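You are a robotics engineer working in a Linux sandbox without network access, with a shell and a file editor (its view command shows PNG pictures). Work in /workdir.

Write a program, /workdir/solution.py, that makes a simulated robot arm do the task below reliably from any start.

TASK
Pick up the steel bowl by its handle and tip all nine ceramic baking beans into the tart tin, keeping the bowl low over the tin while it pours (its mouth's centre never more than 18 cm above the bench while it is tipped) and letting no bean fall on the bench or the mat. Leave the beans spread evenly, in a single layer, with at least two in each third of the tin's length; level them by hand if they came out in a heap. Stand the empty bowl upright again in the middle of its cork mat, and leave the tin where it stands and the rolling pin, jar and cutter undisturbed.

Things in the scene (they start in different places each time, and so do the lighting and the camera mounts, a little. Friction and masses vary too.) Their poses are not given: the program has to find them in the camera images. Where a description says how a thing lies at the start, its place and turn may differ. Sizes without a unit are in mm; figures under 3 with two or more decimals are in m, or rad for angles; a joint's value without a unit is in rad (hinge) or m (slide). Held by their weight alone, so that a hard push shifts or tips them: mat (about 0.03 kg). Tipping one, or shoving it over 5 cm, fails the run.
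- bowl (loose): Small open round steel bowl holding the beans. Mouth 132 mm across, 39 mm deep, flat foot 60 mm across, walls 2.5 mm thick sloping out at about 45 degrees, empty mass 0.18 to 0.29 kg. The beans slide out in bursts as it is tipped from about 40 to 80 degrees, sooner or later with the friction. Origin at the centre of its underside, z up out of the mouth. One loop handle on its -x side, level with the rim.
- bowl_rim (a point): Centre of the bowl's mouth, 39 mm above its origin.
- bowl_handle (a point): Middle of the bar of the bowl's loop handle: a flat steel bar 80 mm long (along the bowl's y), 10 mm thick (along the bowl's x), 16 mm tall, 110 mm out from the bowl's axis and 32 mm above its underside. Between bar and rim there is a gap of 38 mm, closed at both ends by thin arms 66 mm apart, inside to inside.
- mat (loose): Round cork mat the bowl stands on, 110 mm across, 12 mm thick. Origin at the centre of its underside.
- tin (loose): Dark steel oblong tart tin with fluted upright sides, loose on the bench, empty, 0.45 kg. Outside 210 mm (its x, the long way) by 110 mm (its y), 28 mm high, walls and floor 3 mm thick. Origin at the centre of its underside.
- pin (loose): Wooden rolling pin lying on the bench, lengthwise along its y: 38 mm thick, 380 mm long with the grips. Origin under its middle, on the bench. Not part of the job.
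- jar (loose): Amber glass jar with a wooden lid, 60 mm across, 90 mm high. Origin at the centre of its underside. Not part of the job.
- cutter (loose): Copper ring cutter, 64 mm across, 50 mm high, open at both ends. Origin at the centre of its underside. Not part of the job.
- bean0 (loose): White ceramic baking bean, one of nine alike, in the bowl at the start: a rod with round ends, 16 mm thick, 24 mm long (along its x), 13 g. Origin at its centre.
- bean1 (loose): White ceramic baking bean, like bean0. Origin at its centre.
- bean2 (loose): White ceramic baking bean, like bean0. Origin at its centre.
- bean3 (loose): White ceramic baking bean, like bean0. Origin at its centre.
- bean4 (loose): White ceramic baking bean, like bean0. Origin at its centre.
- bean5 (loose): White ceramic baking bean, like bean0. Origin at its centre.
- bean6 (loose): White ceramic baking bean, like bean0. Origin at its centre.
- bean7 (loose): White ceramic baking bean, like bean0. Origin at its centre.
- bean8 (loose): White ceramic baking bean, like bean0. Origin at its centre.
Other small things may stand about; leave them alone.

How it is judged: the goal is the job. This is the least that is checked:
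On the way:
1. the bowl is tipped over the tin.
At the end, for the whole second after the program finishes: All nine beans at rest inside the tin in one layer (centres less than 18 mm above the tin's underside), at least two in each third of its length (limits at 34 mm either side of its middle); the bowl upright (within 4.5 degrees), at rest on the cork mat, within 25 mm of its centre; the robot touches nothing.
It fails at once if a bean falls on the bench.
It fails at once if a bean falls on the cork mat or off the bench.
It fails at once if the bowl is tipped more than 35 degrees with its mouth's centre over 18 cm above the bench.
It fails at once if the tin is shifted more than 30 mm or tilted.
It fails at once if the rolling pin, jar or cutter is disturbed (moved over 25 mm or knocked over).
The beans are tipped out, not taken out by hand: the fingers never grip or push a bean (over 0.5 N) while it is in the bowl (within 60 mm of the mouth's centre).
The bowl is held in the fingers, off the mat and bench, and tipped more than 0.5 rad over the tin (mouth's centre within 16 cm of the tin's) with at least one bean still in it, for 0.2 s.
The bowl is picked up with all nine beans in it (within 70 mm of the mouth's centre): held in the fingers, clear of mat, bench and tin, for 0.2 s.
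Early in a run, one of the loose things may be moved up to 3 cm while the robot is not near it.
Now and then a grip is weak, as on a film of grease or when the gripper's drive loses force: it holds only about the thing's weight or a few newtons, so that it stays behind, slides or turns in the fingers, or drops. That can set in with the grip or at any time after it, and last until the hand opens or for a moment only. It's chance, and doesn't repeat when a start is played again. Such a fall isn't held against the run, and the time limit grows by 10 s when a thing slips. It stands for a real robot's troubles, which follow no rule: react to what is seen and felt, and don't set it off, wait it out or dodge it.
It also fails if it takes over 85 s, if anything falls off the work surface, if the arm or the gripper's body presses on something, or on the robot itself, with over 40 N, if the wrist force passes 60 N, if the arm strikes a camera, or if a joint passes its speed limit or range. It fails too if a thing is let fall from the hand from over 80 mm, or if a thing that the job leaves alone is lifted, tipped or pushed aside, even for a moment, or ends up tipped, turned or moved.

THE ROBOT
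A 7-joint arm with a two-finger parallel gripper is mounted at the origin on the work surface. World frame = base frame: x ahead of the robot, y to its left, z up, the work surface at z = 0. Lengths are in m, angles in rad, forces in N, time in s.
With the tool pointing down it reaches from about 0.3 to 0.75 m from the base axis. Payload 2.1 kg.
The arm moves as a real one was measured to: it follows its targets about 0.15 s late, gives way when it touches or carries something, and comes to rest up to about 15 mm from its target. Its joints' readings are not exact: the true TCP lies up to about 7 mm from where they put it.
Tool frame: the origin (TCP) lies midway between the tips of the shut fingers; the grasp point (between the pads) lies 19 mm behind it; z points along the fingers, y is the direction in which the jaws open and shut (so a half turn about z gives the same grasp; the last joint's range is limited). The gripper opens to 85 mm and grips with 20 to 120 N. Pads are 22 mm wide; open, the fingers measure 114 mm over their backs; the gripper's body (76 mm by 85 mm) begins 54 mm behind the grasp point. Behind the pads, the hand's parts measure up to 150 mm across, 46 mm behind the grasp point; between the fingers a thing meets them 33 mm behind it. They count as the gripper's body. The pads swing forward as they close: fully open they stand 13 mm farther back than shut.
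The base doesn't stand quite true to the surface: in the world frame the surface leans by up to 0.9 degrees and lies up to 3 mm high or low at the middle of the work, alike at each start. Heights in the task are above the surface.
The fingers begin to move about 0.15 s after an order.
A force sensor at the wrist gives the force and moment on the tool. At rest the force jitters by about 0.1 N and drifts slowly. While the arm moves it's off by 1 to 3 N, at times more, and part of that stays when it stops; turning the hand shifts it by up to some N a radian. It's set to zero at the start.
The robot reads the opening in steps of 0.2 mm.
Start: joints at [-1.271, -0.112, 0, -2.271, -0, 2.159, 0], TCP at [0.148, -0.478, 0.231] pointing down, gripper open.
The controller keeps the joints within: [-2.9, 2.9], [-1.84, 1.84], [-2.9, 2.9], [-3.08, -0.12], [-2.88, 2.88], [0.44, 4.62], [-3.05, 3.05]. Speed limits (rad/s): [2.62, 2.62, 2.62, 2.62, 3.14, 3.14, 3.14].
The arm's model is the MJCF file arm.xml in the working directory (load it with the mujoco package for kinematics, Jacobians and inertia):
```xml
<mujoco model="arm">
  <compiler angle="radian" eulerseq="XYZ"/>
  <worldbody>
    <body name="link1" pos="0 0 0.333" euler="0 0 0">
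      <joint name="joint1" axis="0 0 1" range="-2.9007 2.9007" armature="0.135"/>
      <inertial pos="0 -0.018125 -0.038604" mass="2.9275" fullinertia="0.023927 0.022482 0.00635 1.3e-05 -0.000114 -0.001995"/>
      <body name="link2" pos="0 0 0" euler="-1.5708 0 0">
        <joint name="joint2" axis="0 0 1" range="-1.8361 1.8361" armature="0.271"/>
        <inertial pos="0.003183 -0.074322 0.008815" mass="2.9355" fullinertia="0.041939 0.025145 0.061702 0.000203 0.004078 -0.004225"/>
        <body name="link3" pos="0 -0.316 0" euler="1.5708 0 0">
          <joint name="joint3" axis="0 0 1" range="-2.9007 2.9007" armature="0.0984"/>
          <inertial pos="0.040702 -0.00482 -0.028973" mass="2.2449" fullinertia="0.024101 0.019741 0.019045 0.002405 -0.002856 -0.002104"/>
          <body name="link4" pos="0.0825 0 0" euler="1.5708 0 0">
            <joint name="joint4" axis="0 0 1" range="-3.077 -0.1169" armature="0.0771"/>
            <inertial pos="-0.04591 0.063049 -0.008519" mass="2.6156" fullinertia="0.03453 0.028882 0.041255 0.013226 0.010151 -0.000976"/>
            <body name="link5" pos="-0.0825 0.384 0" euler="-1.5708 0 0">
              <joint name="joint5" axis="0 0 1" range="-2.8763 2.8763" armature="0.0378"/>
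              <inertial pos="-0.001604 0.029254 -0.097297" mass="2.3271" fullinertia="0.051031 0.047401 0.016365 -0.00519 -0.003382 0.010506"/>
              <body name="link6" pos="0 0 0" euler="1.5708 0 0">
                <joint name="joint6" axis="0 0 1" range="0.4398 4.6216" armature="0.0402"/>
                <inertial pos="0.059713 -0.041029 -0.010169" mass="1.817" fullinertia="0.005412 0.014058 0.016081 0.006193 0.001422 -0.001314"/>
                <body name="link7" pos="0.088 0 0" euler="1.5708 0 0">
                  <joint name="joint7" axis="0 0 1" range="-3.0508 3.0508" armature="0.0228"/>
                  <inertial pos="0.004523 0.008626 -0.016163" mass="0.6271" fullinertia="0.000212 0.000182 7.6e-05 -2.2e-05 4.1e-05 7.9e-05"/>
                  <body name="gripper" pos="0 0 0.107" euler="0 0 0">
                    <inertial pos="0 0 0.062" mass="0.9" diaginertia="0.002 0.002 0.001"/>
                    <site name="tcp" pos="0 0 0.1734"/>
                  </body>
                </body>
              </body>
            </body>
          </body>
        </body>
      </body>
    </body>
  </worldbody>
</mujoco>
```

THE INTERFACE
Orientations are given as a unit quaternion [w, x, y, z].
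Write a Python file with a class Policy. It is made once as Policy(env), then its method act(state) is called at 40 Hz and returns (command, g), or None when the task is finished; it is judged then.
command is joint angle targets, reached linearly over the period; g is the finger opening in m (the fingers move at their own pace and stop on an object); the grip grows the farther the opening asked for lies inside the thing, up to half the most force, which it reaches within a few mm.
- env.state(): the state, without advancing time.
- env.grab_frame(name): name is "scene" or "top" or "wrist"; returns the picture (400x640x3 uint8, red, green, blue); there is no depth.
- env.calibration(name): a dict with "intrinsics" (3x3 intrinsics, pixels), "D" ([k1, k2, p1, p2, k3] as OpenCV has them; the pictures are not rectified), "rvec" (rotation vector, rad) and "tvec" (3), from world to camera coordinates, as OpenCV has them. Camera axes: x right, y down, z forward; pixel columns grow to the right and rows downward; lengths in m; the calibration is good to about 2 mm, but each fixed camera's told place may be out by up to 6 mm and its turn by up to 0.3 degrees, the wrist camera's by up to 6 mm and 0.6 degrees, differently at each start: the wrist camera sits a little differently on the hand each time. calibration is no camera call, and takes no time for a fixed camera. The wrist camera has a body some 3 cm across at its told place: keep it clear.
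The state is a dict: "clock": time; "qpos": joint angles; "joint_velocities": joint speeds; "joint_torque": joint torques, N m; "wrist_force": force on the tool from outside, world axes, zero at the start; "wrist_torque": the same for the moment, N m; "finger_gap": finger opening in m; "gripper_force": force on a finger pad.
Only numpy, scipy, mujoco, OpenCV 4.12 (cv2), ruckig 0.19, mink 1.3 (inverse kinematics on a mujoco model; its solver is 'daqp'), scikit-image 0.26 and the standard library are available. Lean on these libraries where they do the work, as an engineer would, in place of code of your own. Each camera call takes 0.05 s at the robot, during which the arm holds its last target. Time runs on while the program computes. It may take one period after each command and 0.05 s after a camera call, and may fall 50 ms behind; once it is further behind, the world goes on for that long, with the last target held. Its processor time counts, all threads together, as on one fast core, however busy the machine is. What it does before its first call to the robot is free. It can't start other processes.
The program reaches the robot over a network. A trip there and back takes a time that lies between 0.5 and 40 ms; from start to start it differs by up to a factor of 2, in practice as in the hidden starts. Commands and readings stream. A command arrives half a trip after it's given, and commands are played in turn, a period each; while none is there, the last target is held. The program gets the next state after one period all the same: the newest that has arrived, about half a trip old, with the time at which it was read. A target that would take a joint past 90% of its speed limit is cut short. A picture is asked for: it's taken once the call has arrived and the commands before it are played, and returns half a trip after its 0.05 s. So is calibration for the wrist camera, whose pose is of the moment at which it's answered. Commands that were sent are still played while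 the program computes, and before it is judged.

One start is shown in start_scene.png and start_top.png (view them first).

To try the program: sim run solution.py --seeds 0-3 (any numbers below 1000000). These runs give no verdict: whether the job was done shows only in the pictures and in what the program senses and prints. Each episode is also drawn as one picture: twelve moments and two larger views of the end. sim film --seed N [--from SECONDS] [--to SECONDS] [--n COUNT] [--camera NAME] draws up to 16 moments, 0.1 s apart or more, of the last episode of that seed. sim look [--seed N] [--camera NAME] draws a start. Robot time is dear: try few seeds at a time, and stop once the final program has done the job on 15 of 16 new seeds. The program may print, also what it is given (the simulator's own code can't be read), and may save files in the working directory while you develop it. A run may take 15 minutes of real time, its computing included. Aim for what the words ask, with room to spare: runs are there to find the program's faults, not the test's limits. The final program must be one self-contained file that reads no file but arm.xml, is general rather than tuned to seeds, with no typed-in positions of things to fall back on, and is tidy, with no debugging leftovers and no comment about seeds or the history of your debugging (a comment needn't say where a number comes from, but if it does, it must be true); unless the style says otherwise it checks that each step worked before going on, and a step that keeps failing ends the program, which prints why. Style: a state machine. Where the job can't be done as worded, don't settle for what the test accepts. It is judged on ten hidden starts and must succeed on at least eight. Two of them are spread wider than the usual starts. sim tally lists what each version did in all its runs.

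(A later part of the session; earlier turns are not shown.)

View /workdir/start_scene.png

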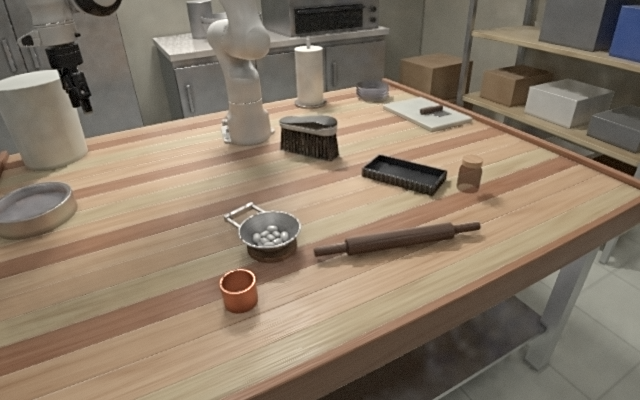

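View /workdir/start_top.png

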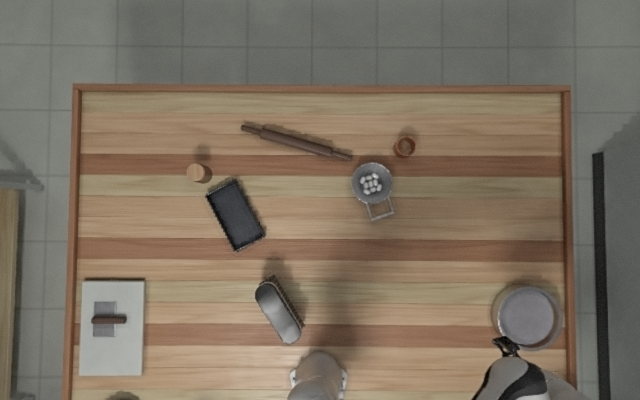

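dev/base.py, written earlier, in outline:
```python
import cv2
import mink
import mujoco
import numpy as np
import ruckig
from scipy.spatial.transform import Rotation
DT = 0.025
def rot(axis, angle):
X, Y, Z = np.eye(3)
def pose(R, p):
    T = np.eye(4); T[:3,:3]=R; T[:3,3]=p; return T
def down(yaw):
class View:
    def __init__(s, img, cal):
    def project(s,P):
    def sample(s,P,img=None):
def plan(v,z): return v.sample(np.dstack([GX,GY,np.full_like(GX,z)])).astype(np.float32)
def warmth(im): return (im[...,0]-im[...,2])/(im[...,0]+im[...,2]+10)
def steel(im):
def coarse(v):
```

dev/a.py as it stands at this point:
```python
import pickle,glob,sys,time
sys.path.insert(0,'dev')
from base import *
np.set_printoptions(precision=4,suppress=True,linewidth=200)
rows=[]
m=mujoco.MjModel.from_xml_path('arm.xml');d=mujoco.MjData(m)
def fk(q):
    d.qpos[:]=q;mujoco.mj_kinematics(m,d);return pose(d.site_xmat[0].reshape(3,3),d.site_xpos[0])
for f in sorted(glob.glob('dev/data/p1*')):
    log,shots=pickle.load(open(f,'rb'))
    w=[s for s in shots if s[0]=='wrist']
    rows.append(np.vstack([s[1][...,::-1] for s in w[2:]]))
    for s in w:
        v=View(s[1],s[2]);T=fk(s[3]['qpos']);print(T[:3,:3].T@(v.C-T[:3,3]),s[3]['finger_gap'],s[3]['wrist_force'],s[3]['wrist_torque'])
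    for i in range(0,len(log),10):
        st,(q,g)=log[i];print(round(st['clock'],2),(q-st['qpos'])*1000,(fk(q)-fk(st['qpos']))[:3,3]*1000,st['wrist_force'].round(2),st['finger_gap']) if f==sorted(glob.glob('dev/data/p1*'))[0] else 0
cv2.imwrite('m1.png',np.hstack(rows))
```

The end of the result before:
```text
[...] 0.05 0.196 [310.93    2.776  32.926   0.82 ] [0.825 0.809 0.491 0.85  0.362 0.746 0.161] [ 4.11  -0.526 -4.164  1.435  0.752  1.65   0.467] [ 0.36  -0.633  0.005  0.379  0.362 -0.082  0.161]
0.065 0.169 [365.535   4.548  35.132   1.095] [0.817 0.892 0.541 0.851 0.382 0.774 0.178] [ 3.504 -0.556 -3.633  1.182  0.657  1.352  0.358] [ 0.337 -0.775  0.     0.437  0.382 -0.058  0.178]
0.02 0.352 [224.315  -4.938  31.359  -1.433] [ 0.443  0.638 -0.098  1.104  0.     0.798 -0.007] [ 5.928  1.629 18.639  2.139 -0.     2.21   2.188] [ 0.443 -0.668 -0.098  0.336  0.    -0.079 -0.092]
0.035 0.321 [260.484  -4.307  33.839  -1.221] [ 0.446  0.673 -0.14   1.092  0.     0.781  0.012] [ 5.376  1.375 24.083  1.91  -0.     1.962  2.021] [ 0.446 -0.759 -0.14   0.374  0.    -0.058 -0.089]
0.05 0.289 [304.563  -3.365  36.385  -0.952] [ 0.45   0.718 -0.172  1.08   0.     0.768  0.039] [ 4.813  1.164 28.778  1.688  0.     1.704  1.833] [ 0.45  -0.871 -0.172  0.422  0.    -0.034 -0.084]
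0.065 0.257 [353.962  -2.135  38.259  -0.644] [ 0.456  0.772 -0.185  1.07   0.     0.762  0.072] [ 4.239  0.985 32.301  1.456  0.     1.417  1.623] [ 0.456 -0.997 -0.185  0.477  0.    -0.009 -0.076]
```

```bash
cd /workdir; cat > dev/armsim.py <<'E'
import pickle,glob,sys,time
sys.path.insert(0,'dev')
from base import *
np.set_printoptions(precision=3,suppress=True,linewidth=200)
Kq=np.array([40,30,50,25,35,25,10.]);Dq=np.array([4,6,5,5,3,2,1.])
class Sim:
    def __init__(s,q,kx=400,kr=15,F=(.85,.85,.55,.9,.75,.77,.25),bias=(0,-.7,0,.4,0,0,0),delay=2,visc=0.):
        s.m=mujoco.MjModel.from_xml_path('arm.xml');s.m.opt.timestep=.0025;s.m.opt.gravity[:]=0;s.m.dof_frictionloss[:]=F;s.m.opt.noslip_iterations=5;s.m.dof_damping[:]=Dq+visc;s.m.opt.integrator=3
        s.d=mujoco.MjData(s.m);s.d.qpos[:]=q;s.Kx=np.diag([kx]*3+[kr]*3);s.Dx=np.diag([37]*3+[2]*3);s.bias=np.array(bias);s.buf=[q.copy()]*(delay+1);s.load=np.zeros(6);mujoco.mj_forward(s.m,s.d)
    def step(s,c):
        s.buf.append(c.copy());a=s.buf.pop(0);b=s.buf[0];J=np.zeros((6,7))
        for k in range(10):
            mujoco.mj_jac(s.m,s.d,J[:3],J[3:],s.d.xpos[-1],s.m.nbody-1);e=a+(b-a)*(k+1)/10-s.d.qpos
            s.d.qfrc_applied[:]=Kq*e+J.T@(s.Kx@J@e-s.Dx@J@s.d.qvel+s.load)-s.bias
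            mujoco.mj_step(s.m,s.d)
        return s.d.qpos.copy()
if __name__=='__main__':
    from scipy.optimize import least_squares
    logs=[pickle.load(open(f,'rb'))[0] for f in sorted(glob.glob('dev/data/p1*'))]
    def res(x,delay):
        r=[]
        for log in logs:
            s=Sim(log[0][0]['qpos'],x[0],x[1],x[2:9],x[9:16],delay,x[16:23])
            for i in range(len(log)-1): r.append(s.step(log[i][1][0])-log[i+1][0]['qpos'])
        return np.array(r).ravel()*1000
    for delay in (1,2):
        x=np.r_[400,15,.85,.85,.55,.9,.75,.77,.25,0.01,-.7,0.01,.4,0.01,0.01,0.01,[.1]*7]
        o=least_squares(res,x,args=(delay,),diff_step=.03,max_nfev=8,x_scale=np.r_[100,5,[.2]*14,[.5]*7]);print(delay,np.std(res(x,delay)),np.std(o.fun),o.x)
E
time python dev/armsim.py
```

```text
1 13.755302085137574 3.112752108753396 [339.548   8.283   0.821   1.02    0.751   0.668   0.926   0.893   0.353   0.065  -0.809  -0.099   0.257  -0.041  -0.037   0.05    4.411   0.729  -8.301   3.      0.632   1.878   0.724]
2 10.796654077879252 2.3095623601984956 [415.199   9.619   0.841   1.109   0.774   0.704   1.797   0.909   0.382   0.098  -0.964  -0.071   0.331  -0.892  -0.015   0.052   3.442   0.634  -7.08    2.352   2.015   1.247   0.508]

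real	3m3.136s
user	3m6.898s
sys	0m0.344s
```

```bash
cd /workdir; cat > dev/ctl.py <<'E'
from armsim import *
import itertools
m=mujoco.MjModel.from_xml_path('arm.xml');d=mujoco.MjData(m);c=mink.Configuration(m)
task=mink.FrameTask('tcp','site',1.,.5,lm_damping=1e-3);post=mink.PostureTask(m,1e-2)
def fk(q):
    d.qpos[:]=q;mujoco.mj_kinematics(m,d);mujoco.mj_comPos(m,d);return pose(d.site_xmat[0].reshape(3,3),d.site_xpos[0])
def ik(T,q):
    c.update(q);task.set_target(mink.SE3.from_matrix(T));post.set_target(q)
    for i in range(30):
        c.integrate_inplace(mink.solve_ik(c,[task,post],1.,'daqp',1e-6),1.)
        if np.abs(task.compute_error(c)).max()<1e-5: break
    return c.q.copy()
q=np.array([0,.2,0,-2.1,0,2.3,0]);pts=[(.5,0,.13,0,1),(.55,-.25,.13,.5,1.5),(.5,-.2,.08,.5,1),(.5,-.2,.03,.5,.9),(.5,-.2,.06,.5,.8),(.55,.1,.06,-.8,2),(.55,.1,.1,0,1),(.57,.12,.04,1,1.2),(.57,.12,.01,1,.7)]
q=ik(pose(down(0),pts[0][:3]),q);Q=[];marks=[]
for a,b in zip(pts,pts[1:]):
    for t in np.linspace(0,1,int(b[4]/DT)):
        s=t*t*(3-2*t);p=np.array(a)*(1-s)+np.array(b)*s;q=ik(pose(down(p[3]),p[:3]),q);Q.append(q)
    Q+=[q]*20;marks.append(len(Q)-1)
Q=np.array(Q);V=np.gradient(Q,DT,axis=0)
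Fc=np.array([.8,.9,.6,.8,.7,.75,.3])
def run(kp,ki,ff,ke,lag,lead,sim):
    s=Sim(Q[0],**sim);qm=Q[0];I=np.zeros(7);E=[];J=np.zeros((6,7))
    for i in range(len(Q)):
        e=Q[max(i-lag,0)]-qm;I+=ki*DT*np.clip(e,-.02,.02)
        T=fk(qm);mujoco.mj_jac(m,d,J[:3],J[3:],d.xpos[-1],m.nbody-1)
        K=np.diag(Kq)+J.T@np.diag([400]*3+[12]*3)@J
        qm=s.step(Q[i]+lead*V[i]+kp*e+I+np.linalg.solve(K,ff*Fc*np.tanh((V[i]+ke*e)/.02)))
        Tr=fk(Q[max(i-lag,0)]);E.append([np.linalg.norm((T-Tr)[:3,3])*1000,np.degrees(Rotation.from_matrix(T[:3,:3].T@Tr[:3,:3]).magnitude())])
    E=np.array(E);mk=np.array(marks)
    return np.r_[E.mean(0),E[mk-8].mean(0),E[mk].mean(0),E[mk].max(0)]
sims=[dict(delay=2),dict(delay=3,kx=415,kr=9.6,F=(.84,1.1,.77,.7,.9,.9,.38),bias=(.1,-.96,0,.33,0,0,0),visc=np.array([3.4,.6,0,2.3,2,1.2,.5]))]
for a in [(0,0,0,0,7,0),(.5,3,0,0,7,0),(1,4,0,0,7,0),(.5,2,.9,0,7,0),(.5,2,.9,3,7,0),(.8,2,.9,3,7,0),(.8,3,.9,3,7,0),(.8,2,.8,6,7,0),(.5,2,.8,6,7,0),(.8,2,.9,3,8,0),(.8,2,.9,3,6,.05),(.8,2,.9,3,5,.08),(1.2,2,.9,3,8,0),(.8,1,.9,3,8,0)]:
    print(a,*[run(*a,s).round(2) for s in sims])
E
cd /workdir; PYTHONPATH=dev python dev/ctl.py
```

```text
Traceback (most recent call last):
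  File "/workdir/dev/ctl.py", line 1, in <module>
    from armsim import *
  File "/workdir/dev/armsim.py", line 3, in <module>
    from base import *
  File "/workdir/dev/base.py", line 1, in <module>
    import cv2
ModuleNotFoundError: No module named 'cv2'
```

```bash
cd /workdir; python dev/ctl.py
```

```text
(0, 0, 0, 0, 7, 0) [6.41 1.26 5.93 1.28 5.58 1.14 7.75 1.28] [8.67 3.18 7.17 2.4  6.7  1.93 9.13 2.35]
(0.5, 3, 0, 0, 7, 0) [3.46 0.57 3.13 0.55 2.3  0.53 4.1  0.86] [5.3  1.83 4.99 1.   4.06 1.09 6.79 2.43]
(1, 4, 0, 0, 7, 0) [2.85 0.43 2.15 0.42 2.1  0.43 3.72 0.7 ] [4.21 1.35 4.05 1.03 3.8  1.06 8.02 2.13]
(0.5, 2, 0.9, 0, 7, 0) [2.27 0.46 2.57 0.42 2.09 0.4  2.99 0.56] [3.46 1.55 3.67 0.92 2.67 0.84 6.24 1.51]
(0.5, 2, 0.9, 3, 7, 0) [1.95 0.37 1.93 0.36 1.4  0.32 2.44 0.51] [3.25 1.46 3.09 0.63 2.07 0.58 4.78 1.42]
(0.8, 2, 0.9, 3, 7, 0) [1.7  0.33 1.45 0.32 1.13 0.28 1.94 0.45] [2.72 1.23 2.21 0.51 1.66 0.51 4.44 1.26]
(0.8, 3, 0.9, 3, 7, 0) [1.66 0.32 1.46 0.33 1.06 0.28 1.7  0.48] [2.68 1.19 2.32 0.68 1.9  0.7  4.26 1.65]
(0.8, 2, 0.8, 6, 7, 0) [1.7  0.31 1.19 0.3  0.91 0.25 1.49 0.43] [2.77 1.24 2.17 0.51 1.55 0.49 3.96 1.23]
(0.5, 2, 0.8, 6, 7, 0) [1.96 0.36 1.65 0.35 1.23 0.31 2.11 0.56] [3.32 1.48 2.97 0.64 1.93 0.58 4.36 1.37]
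(0.8, 2, 0.9, 3, 8, 0) [1.66 0.3  1.5  0.18 1.27 0.15 3.18 0.23] [2.08 1.01 1.79 0.52 1.26 0.47 2.67 1.22]
(0.8, 2, 0.9, 3, 6, 0.05) [1.66 0.28 1.28 0.21 1.32 0.2  3.23 0.27] [2.18 0.99 1.75 0.49 1.73 0.5  3.29 1.06]
(0.8, 2, 0.9, 3, 5, 0.08) [1.76 0.28 1.34 0.23 1.33 0.22 3.76 0.26] [2.27 0.94 1.85 0.55 1.84 0.56 3.97 1.05]
(1.2, 2, 0.9, 3, 8, 0) [1.51 0.26 1.16 0.15 1.04 0.15 2.56 0.18] [2.02 0.85 1.93 0.43 1.38 0.43 2.28 1.02]
(0.8, 1, 0.9, 3, 8, 0) [1.77 0.3  1.46 0.19 1.27 0.17 2.84 0.25] [2.15 1.07 1.92 0.48 1.47 0.43 2.94 0.58]
```

```bash
cd /workdir; cat > dev/a.py <<'E'
import pickle,glob,sys,time
sys.path.insert(0,'dev')
from base import *
L=[pickle.load(open(f,'rb'))[1] for f in sorted(glob.glob('dev/data/p1*'))]
up=lambda a,k=3:cv2.resize(a,None,fx=k,fy=k,interpolation=cv2.INTER_CUBIC)
w=[s for s in L[0] if s[0]=='wrist']
a=w[-1][1][30:300,230:560];f=np.clip((a[...,0].astype(int)-a[...,2])*3+30,0,255).astype(np.uint8)
b=w[2][1][50:320,150:480];g=np.clip((b[...,0].astype(int)-b[...,2])*3+30,0,255).astype(np.uint8)
cv2.imwrite('m1.png',np.vstack([np.hstack([up(a[...,::-1]),up(np.dstack([f]*3))]),np.hstack([up(b[...,::-1]),up(np.dstack([g]*3))])]))
E
python dev/a.py
```

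View /workdir/m1.png

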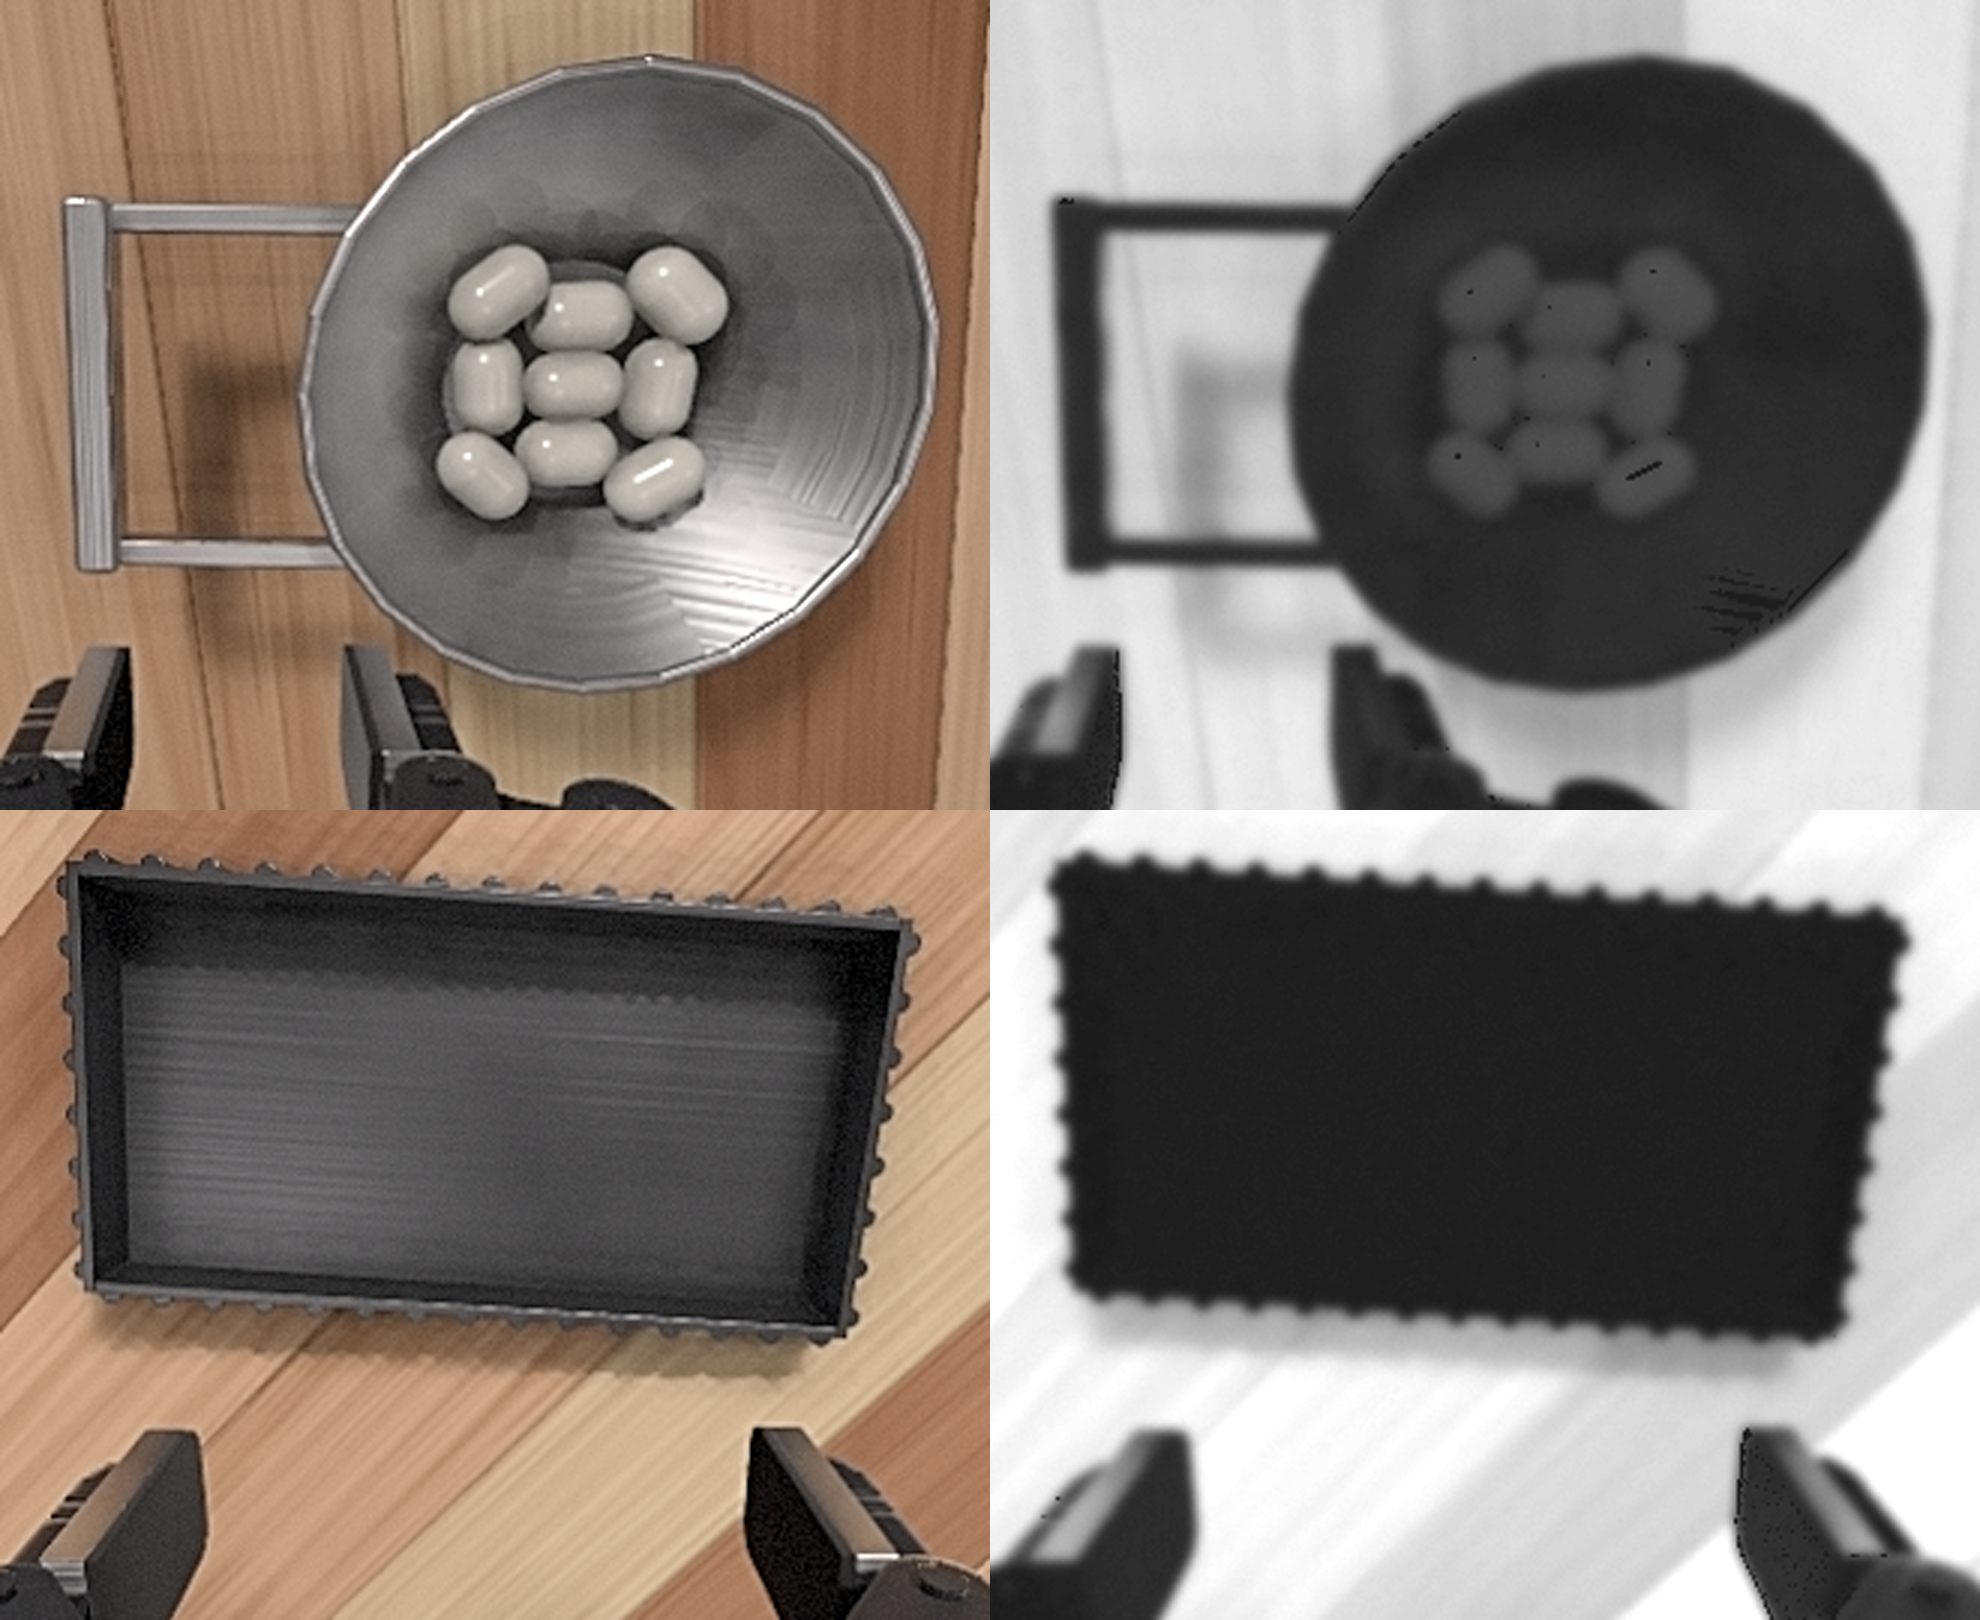

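```bash
cd /workdir; cat > dev/p_head.py <<'E'
"""Pour the baking beans from the bowl into the tart tin, level them, and put the bowl back."""

import itertools
from collections import deque

import cv2
import mink
import mujoco
import numpy as np
import ruckig
from scipy.interpolate import CubicSpline
from scipy.optimize import least_squares
from scipy.spatial import cKDTree
from scipy.spatial.transform import Rotation, Slerp

cv2.setNumThreads(1)

# ---------------------------------------------------------------- geometry

DT = 0.025
X, Y, Z = np.eye(3)

BOWL_RADIUS, BOWL_FOOT, BOWL_DEPTH = 0.066, 0.030, 0.039
BAR_CENTRE, BAR_SIZE = np.array([-0.110, 0.0, 0.032]), np.array([0.010, 0.080, 0.016])
MAT_RADIUS, MAT_HEIGHT = 0.055, 0.012
TIN_SIZE, TIN_WALL = np.array([0.210, 0.110, 0.028]), 0.003
TIN_INSIDE = TIN_SIZE[:2] / 2 - TIN_WALL
THIRD = 0.034
BEANS, BEAN_RADIUS, BEAN_HALF_AXIS = 9, 0.008, 0.004
OPEN, PAD_WIDTH, PAD_THICKNESS, FINGER_THICKNESS, PAD_SWING = 0.085, 0.022, 0.0065, 0.0145, 0.013


def pose(position=(0, 0, 0), rotvec=(0, 0, 0)):
    T = np.eye(4)
    T[:3, :3] = cv2.Rodrigues(np.asarray(rotvec, float))[0]
    T[:3, 3] = position
    return T


def apply(T, points):
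    return np.asarray(points) @ T[:3, :3].T + T[:3, 3]


def yaw_of(T):
    return np.arctan2(T[1, 0], T[0, 0])


def tilt_of(T):
    return np.arccos(np.clip(T[2, 2], -1, 1))


def wrap(angle, period=2 * np.pi):
    return (angle + period / 2) % period - period / 2


def hand_down(position, yaw):
    return pose(position, Z * yaw) @ pose(rotvec=X * np.pi)


def box(centre, size):
    return centre + np.array(list(itertools.product((-0.5, 0.5), repeat=3))) * size


def ring(radius, z, count=24):
    a = np.arange(count) * 2 * np.pi / count
    return np.c_[radius * np.cos(a), radius * np.sin(a), np.full(count, z)]


# Shapes are lists of convex parts, each given by its corners.
BOWL = [np.vstack([ring(BOWL_RADIUS + 0.001, BOWL_DEPTH), ring(BOWL_FOOT, 0)]),
        box(BAR_CENTRE, BAR_SIZE),
        *(box([-0.082, side * 0.036, 0.035], [0.052, 0.006, 0.006]) for side in (-1, 1))]
TIN = [box(Z * TIN_SIZE[2] / 2, TIN_SIZE + [0.002, 0.002, 0])]
MAT = [np.vstack([ring(MAT_RADIUS, 0), ring(MAT_RADIUS, MAT_HEIGHT)])]
OPEN_PADS = [box([0, side * (OPEN + PAD_THICKNESS) / 2, -PAD_SWING - 0.005], [PAD_WIDTH, PAD_THICKNESS, 0.010])
             for side in (-1, 1)]

# ---------------------------------------------------------------- vision


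class View:
    """A picture and the camera that took it; `camera` maps camera to world coordinates."""

    def __init__(self, image, calibration, camera=None):
        self.image = image.astype(np.float32)
        self.K, self.k1 = calibration["intrinsics"], calibration["D"][0]
        self.camera = camera_pose(calibration) if camera is None else camera
        # Wood is red rather than blue; steel and the hand are neither.
        self.redness = self.image[..., 0] - self.image[..., 2]

    def project(self, points):
        local = (points - self.camera[:3, 3]) @ self.camera[:3, :3]
        n = local[..., :2] / local[..., 2:]
        n = n * (1 + self.k1 * (n * n).sum(-1, keepdims=True))
        return n * self.K.diagonal()[:2] + self.K[:2, 2]

    def sample(self, points):
        return lookup(self.image, self.project(points))


def camera_pose(calibration):
    return np.linalg.inv(pose(calibration["tvec"], calibration["rvec"]))


def lookup(image, pixels):
    return cv2.remap(image, pixels.astype(np.float32), None, cv2.INTER_LINEAR, borderMode=cv2.BORDER_REPLICATE)


def silhouette(view, shape, T, spacing=3.0):
    """Points of the shape (in its own frame) that lie on its outline, and the outward normals in the picture."""
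    corners = [view.project(apply(T, part)).astype(np.float32) for part in shape]
    hulls = [cv2.convexHull(c, returnPoints=False).ravel() for c in corners]
    points, normals = [], []
    for k, (part, pixels, hull) in enumerate(zip(shape, corners, hulls)):
        others = [c[h] for j, (c, h) in enumerate(zip(corners, hulls)) if j != k]
        for a, b in zip(hull, np.roll(hull, -1)):
            along = pixels[b] - pixels[a]
            length = np.linalg.norm(along)
            count = min(max(1, int(length / spacing)), 100)
            for t in (np.arange(count) + 0.5) / count:
                if all(cv2.pointPolygonTest(o, (pixels[a] + t * along).tolist(), True) < -2 for o in others):
                    points.append(part[a] + t * (part[b] - part[a]))
                    normals.append([along[1] / length, -along[0] / length])
    return np.array(points), np.array(normals)


def fit_outline(view, shape, guess, free, reach, feature=None, contrast=12.0):
    """Fit a shape's outline to the edges of a feature that is low inside it and high outside.

    `free` lists the parameters to fit (0-2 shift, 3-5 turn, world axes) and `reach` is how many pixels the guess may
    be out. Returns the pose and the share of the outline that was seen where the pose puts it.
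    """
    feature = view.redness if feature is None else feature

    def moved(T, values):
        step = np.zeros(6)
        step[free] = values
        return pose(T[:3, 3] + step[:3], step[3:]) @ pose(-T[:3, 3]) @ T

    points, normals = silhouette(view, shape, guess)
    pixels = view.project(apply(guess, points))
    shifts = np.array(list(itertools.product(np.arange(-reach, reach + 1, 2), repeat=2)))
    tried = pixels + shifts[:, None]
    rise = lookup(feature, tried + 2.5 * normals) - lookup(feature, tried - 2.5 * normals)
    shift = shifts[np.clip(rise, -3 * contrast, 3 * contrast).sum(1).argmax()]

    T, share = guess, 0.0
    for span in (7, 4, 3):
        pixels = view.project(apply(T, points)) + shift
        offsets = np.arange(-span, span + 0.1, 0.25)
        line = pixels[:, None] + offsets[:, None] * normals[:, None]
        rise = lookup(feature, line + 1.5 * normals[:, None]) - lookup(feature, line - 1.5 * normals[:, None])
        inside = np.all((pixels > span) & (pixels < np.array(feature.shape[::-1]) - span), axis=1)
        seen = inside & (rise.max(1) > contrast)
        if seen.sum() < 12:
            return guess, 0.0
        peak = np.maximum(rise - 0.8 * rise.max(1, keepdims=True), 0)[seen]
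        edge = pixels[seen] + (peak @ offsets / peak.sum(1))[:, None] * normals[seen]

        def misfit(values):
            return ((view.project(apply(moved(T, values), points[seen])) - edge) * normals[seen]).sum(1)

        result = least_squares(misfit, np.zeros(len(free)), loss="soft_l1", max_nfev=12,
                               x_scale=np.array([0.001] * 3 + [0.01] * 3)[free])
        T, share, shift = moved(T, result.x), np.sum(np.abs(result.fun) < 2) / len(points), 0
        points, normals = silhouette(view, shape, T)
    return T, share

E
cat > dev/a.py <<'E'
import pickle,glob,sys,time
sys.path.insert(0,'dev')
import base
from p_head import *
np.set_printoptions(precision=1,suppress=True,linewidth=200)
m=mujoco.MjModel.from_xml_path('arm.xml');d=mujoco.MjData(m)
def fk(q):
    d.qpos[:]=q;mujoco.mj_kinematics(m,d);return base.pose(d.site_xmat[0].reshape(3,3),d.site_xpos[0])
def show(n,T,sh): print(n,T[:3,3]*1000,np.degrees(Rotation.from_matrix(T[:3,:3]).as_euler('xyz')),round(sh,2))
ims=[]
def draw(v,shape,T):
    im=cv2.resize(v.image[...,::-1].astype(np.uint8),None,fx=2,fy=2)
    p,n=silhouette(v,shape,T)
    for u in v.project(apply(T,p)): cv2.circle(im,tuple(np.round(u*2+.5).astype(int).tolist()),1,(0,255,0),-1)
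    ims.append(im[:700,200:1100])
for f in sorted(glob.glob('dev/data/p1*')):
    S=pickle.load(open(f,'rb'))[1];w=[s for s in S if s[0]=='wrist']
    tin,b=base.coarse(base.View(*S[0][1:3]))
    tin=pose([tin[1],tin[2],0],Z*tin[3]);b=pose([b[1],b[2],.012],Z*b[3])
    mount=np.linalg.inv(fk(w[0][3]['qpos']))@camera_pose(w[0][2])
    for s in w[:3]:
        v=View(s[1],s[2],mount);t=time.time();H,sh=fit_outline(v,OPEN_PADS,np.eye(4),[0,1,2],20);show('pads',H,sh);print(time.time()-t)
    draw(v,OPEN_PADS,H)
    mount=np.linalg.inv(H)@mount
    for s in w[1:4]:
        v=View(s[1],s[2],fk(s[3]['qpos'])@mount);t=time.time();T,sh=fit_outline(v,TIN,tin,[0,1,2,5],30);show('tin',T,sh);show('tin6',*fit_outline(v,TIN,T,[0,1,2,3,4,5],0))
    draw(v,TIN,T)
    for s in w[4:]:
        v=View(s[1],s[2],fk(s[3]['qpos'])@mount);t=time.time();T,sh=fit_outline(v,BOWL,b,[0,1,2,5],30);show('bowl',T,sh);print(time.time()-t);show('bowl6',*fit_outline(v,BOWL,T,[0,1,2,3,4,5],0))
    draw(v,BOWL,T)
    for s in S:
        if s[0]!='wrist':
            v=View(s[1],s[2]);show(s[0]+' tin',*fit_outline(v,TIN,tin,[0,1,5],10));show(s[0]+' bowl',*fit_outline(v,BOWL,b,[0,1,5],10))
cv2.imwrite('m1.png',np.hstack([np.vstack(ims[:3]),np.vstack(ims[3:])]))
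E
python dev/a.py
```

View /workdir/m1.png

```text
pads [ 4.2 -1.3 -3.5] [0. 0. 0.] 0.51
0.04128837585449219
pads [ 4.5 -1.3 -2.7] [0. 0. 0.] 0.53
0.028310298919677734
pads [ 4.1 -1.3 -3. ] [0. 0. 0.] 0.65
0.028244972229003906
tin [501.6  40.9   0.5] [ 0.   0.  39.2] 1.0
tin6 [502.1  40.4   0.2] [-2.1  1.2 39.1] 1.0
tin [501.3  44.7  -0.2] [ 0.   0.  39.4] 0.91
tin6 [501.9  44.5  -0.5] [-1.7  0.9 39.4] 0.93
tin [501.3  44.7  -0.2] [ 0.   0.  39.4] 0.91
tin6 [501.9  44.5  -0.5] [-1.8  0.9 39.4] 0.93
bowl [ 610.9 -265.8   14.9] [ 0.   0.  -9.2] 0.95
0.08583831787109375
bowl6 [ 610.7 -266.5   14.6] [-1.9  0.3 -9. ] 0.94
bowl [ 611.2 -265.5   14.6] [ 0.   0.  -9.1] 0.91
0.09436631202697754
bowl6 [ 611.2 -266.    14.4] [-1.3  0.2 -8.9] 0.91
top tin [502.6  51.6   0. ] [ 0.   0.  40.4] 1.0
top bowl [ 615.  -257.1   12. ] [ 0.   0.  -8.9] 0.98
scene tin [481.7  57.5   0. ] [ 0.   0.  39.9] 0.61
scene bowl [ 592.1 -255.2   12. ] [ 0.   0.  -7.3] 0.83
top tin [502.6  51.4   0. ] [ 0.   0.  40.4] 1.0
top bowl [ 615.9 -256.9   12. ] [  0.    0.  -10.5] 0.38
scene tin [481.6  57.4   0. ] [ 0.   0.  39.8] 0.59
scene bowl [ 591.9 -255.2   12. ] [ 0.   0.  -7.2] 0.81
pads [-0.1  0.3  2.9] [0. 0. 0.] 0.53
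0.026898622512817383
pads [0.6 0.5 4. ] [0. 0. 0.] 0.51
0.025066852569580078
pads [-0.2  0.5  3.5] [0. 0. 0.] 0.61
0.025958776473999023
tin [ 659.5 -284.4    6.7] [  0.    0.  144.5] 1.0
tin6 [ 659.3 -284.6    6.5] [  0.7   1.1 144.5] 1.0
tin [ 660.2 -281.9    5.7] [  0.    0.  144.7] 0.91
tin6 [ 659.8 -281.9    5.5] [  0.9   1.1 144.7] 0.9
tin [ 660.2 -281.9    5.6] [  0.    0.  144.7] 0.9
tin6 [ 659.7 -281.9    5.5] [  0.9   1.1 144.7] 0.9
bowl [638.4  91.4  13.9] [  0.    0.  -15.5] 0.91
0.08258843421936035
bowl6 [638.6  91.1  14. ] [ -0.8  -0.9 -15.4] 0.91
bowl [637.9  92.2  15.3] [  0.    0.  -15.5] 0.9
0.0943756103515625
bowl6 [638.3  91.8  14.8] [ -0.9  -1.2 -15.3] 0.92
top tin [ 655.8 -273.7    0. ] [  0.    0.  145.5] 1.0
top bowl [631.2  98.4  12. ] [  0.    0.  -13.2] 0.86
scene tin [ 647.2 -273.2    0. ] [  0.    0.  145.7] 0.52
scene bowl [623.5 103.1  12. ] [  0.    0.  -14.6] 0.59
top tin [ 656.6 -273.3    0. ] [  0.    0.  145.5] 1.0
top bowl [630.8  98.7  12. ] [  0.   0. -12.] 0.45
scene tin [ 647.1 -273.3    0. ] [  0.    0.  145.8] 0.56
scene bowl [623.2 103.2  12. ] [  0.   0. -13.] 0.63
```

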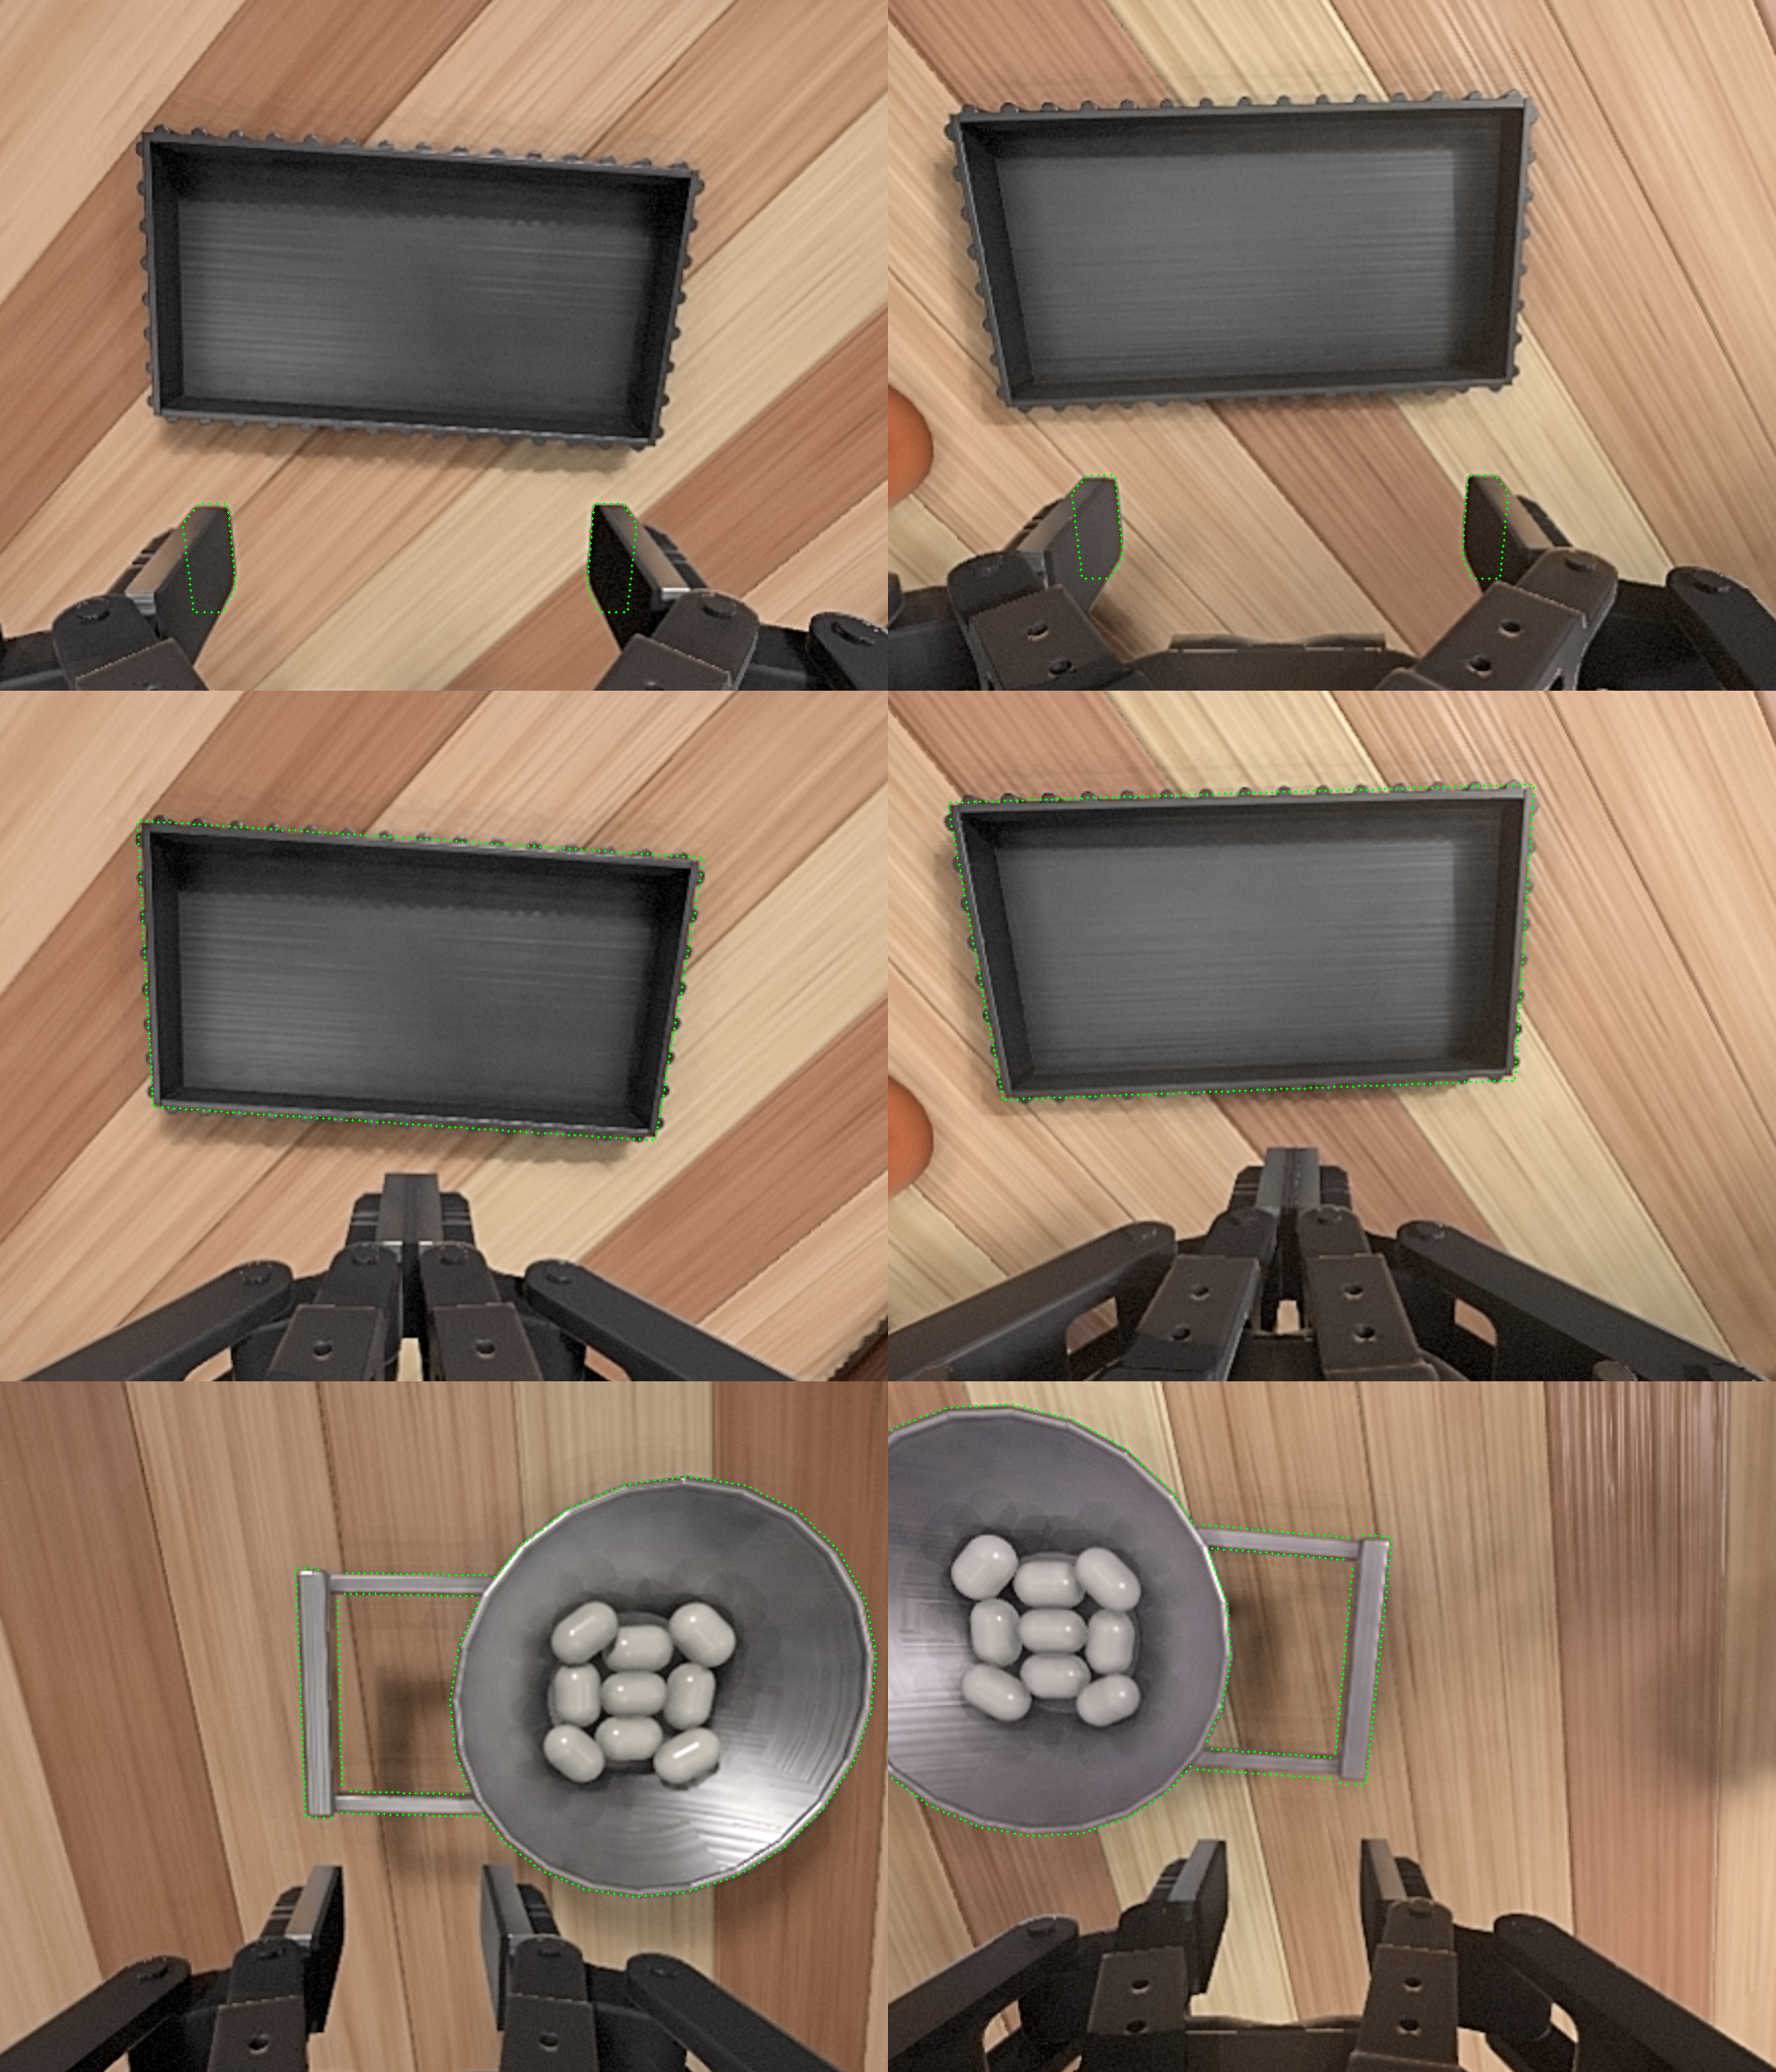

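```bash
cd /workdir; cat > dev/a.py <<'E'
import pickle,glob,sys,time
sys.path.insert(0,'dev')
from base import *
cal=pickle.load(open(sorted(glob.glob('dev/data/p0*'))[0],'rb'))['top'][1]
out=[]
for i in range(8,20):
    v=View(cv2.imread(f'pics/look_{i}.png')[...,::-1].copy(),cal)
    im=plan(v,0.045)
    L=np.log(cv2.GaussianBlur(im,(0,0),.8)+10)
    g=np.abs(np.roll(L,1,1)-np.roll(L,-1,1)).max(2)
    m=(g>.085).astype(np.uint8)
    m=cv2.morphologyEx(m,cv2.MORPH_CLOSE,cv2.getStructuringElement(cv2.MORPH_ELLIPSE,(11,11)))
    out.append(np.vstack([im[::-1,::-1,::-1],np.dstack([np.clip(g*1500,0,255)[::-1,::-1]]*3),np.dstack([m[::-1,::-1]*255]*3)]))
cv2.imwrite('m1.png',np.vstack([np.hstack(out[:6]),np.hstack(out[6:])]).astype(np.uint8))
E
python dev/a.py
```

View /workdir/m1.png

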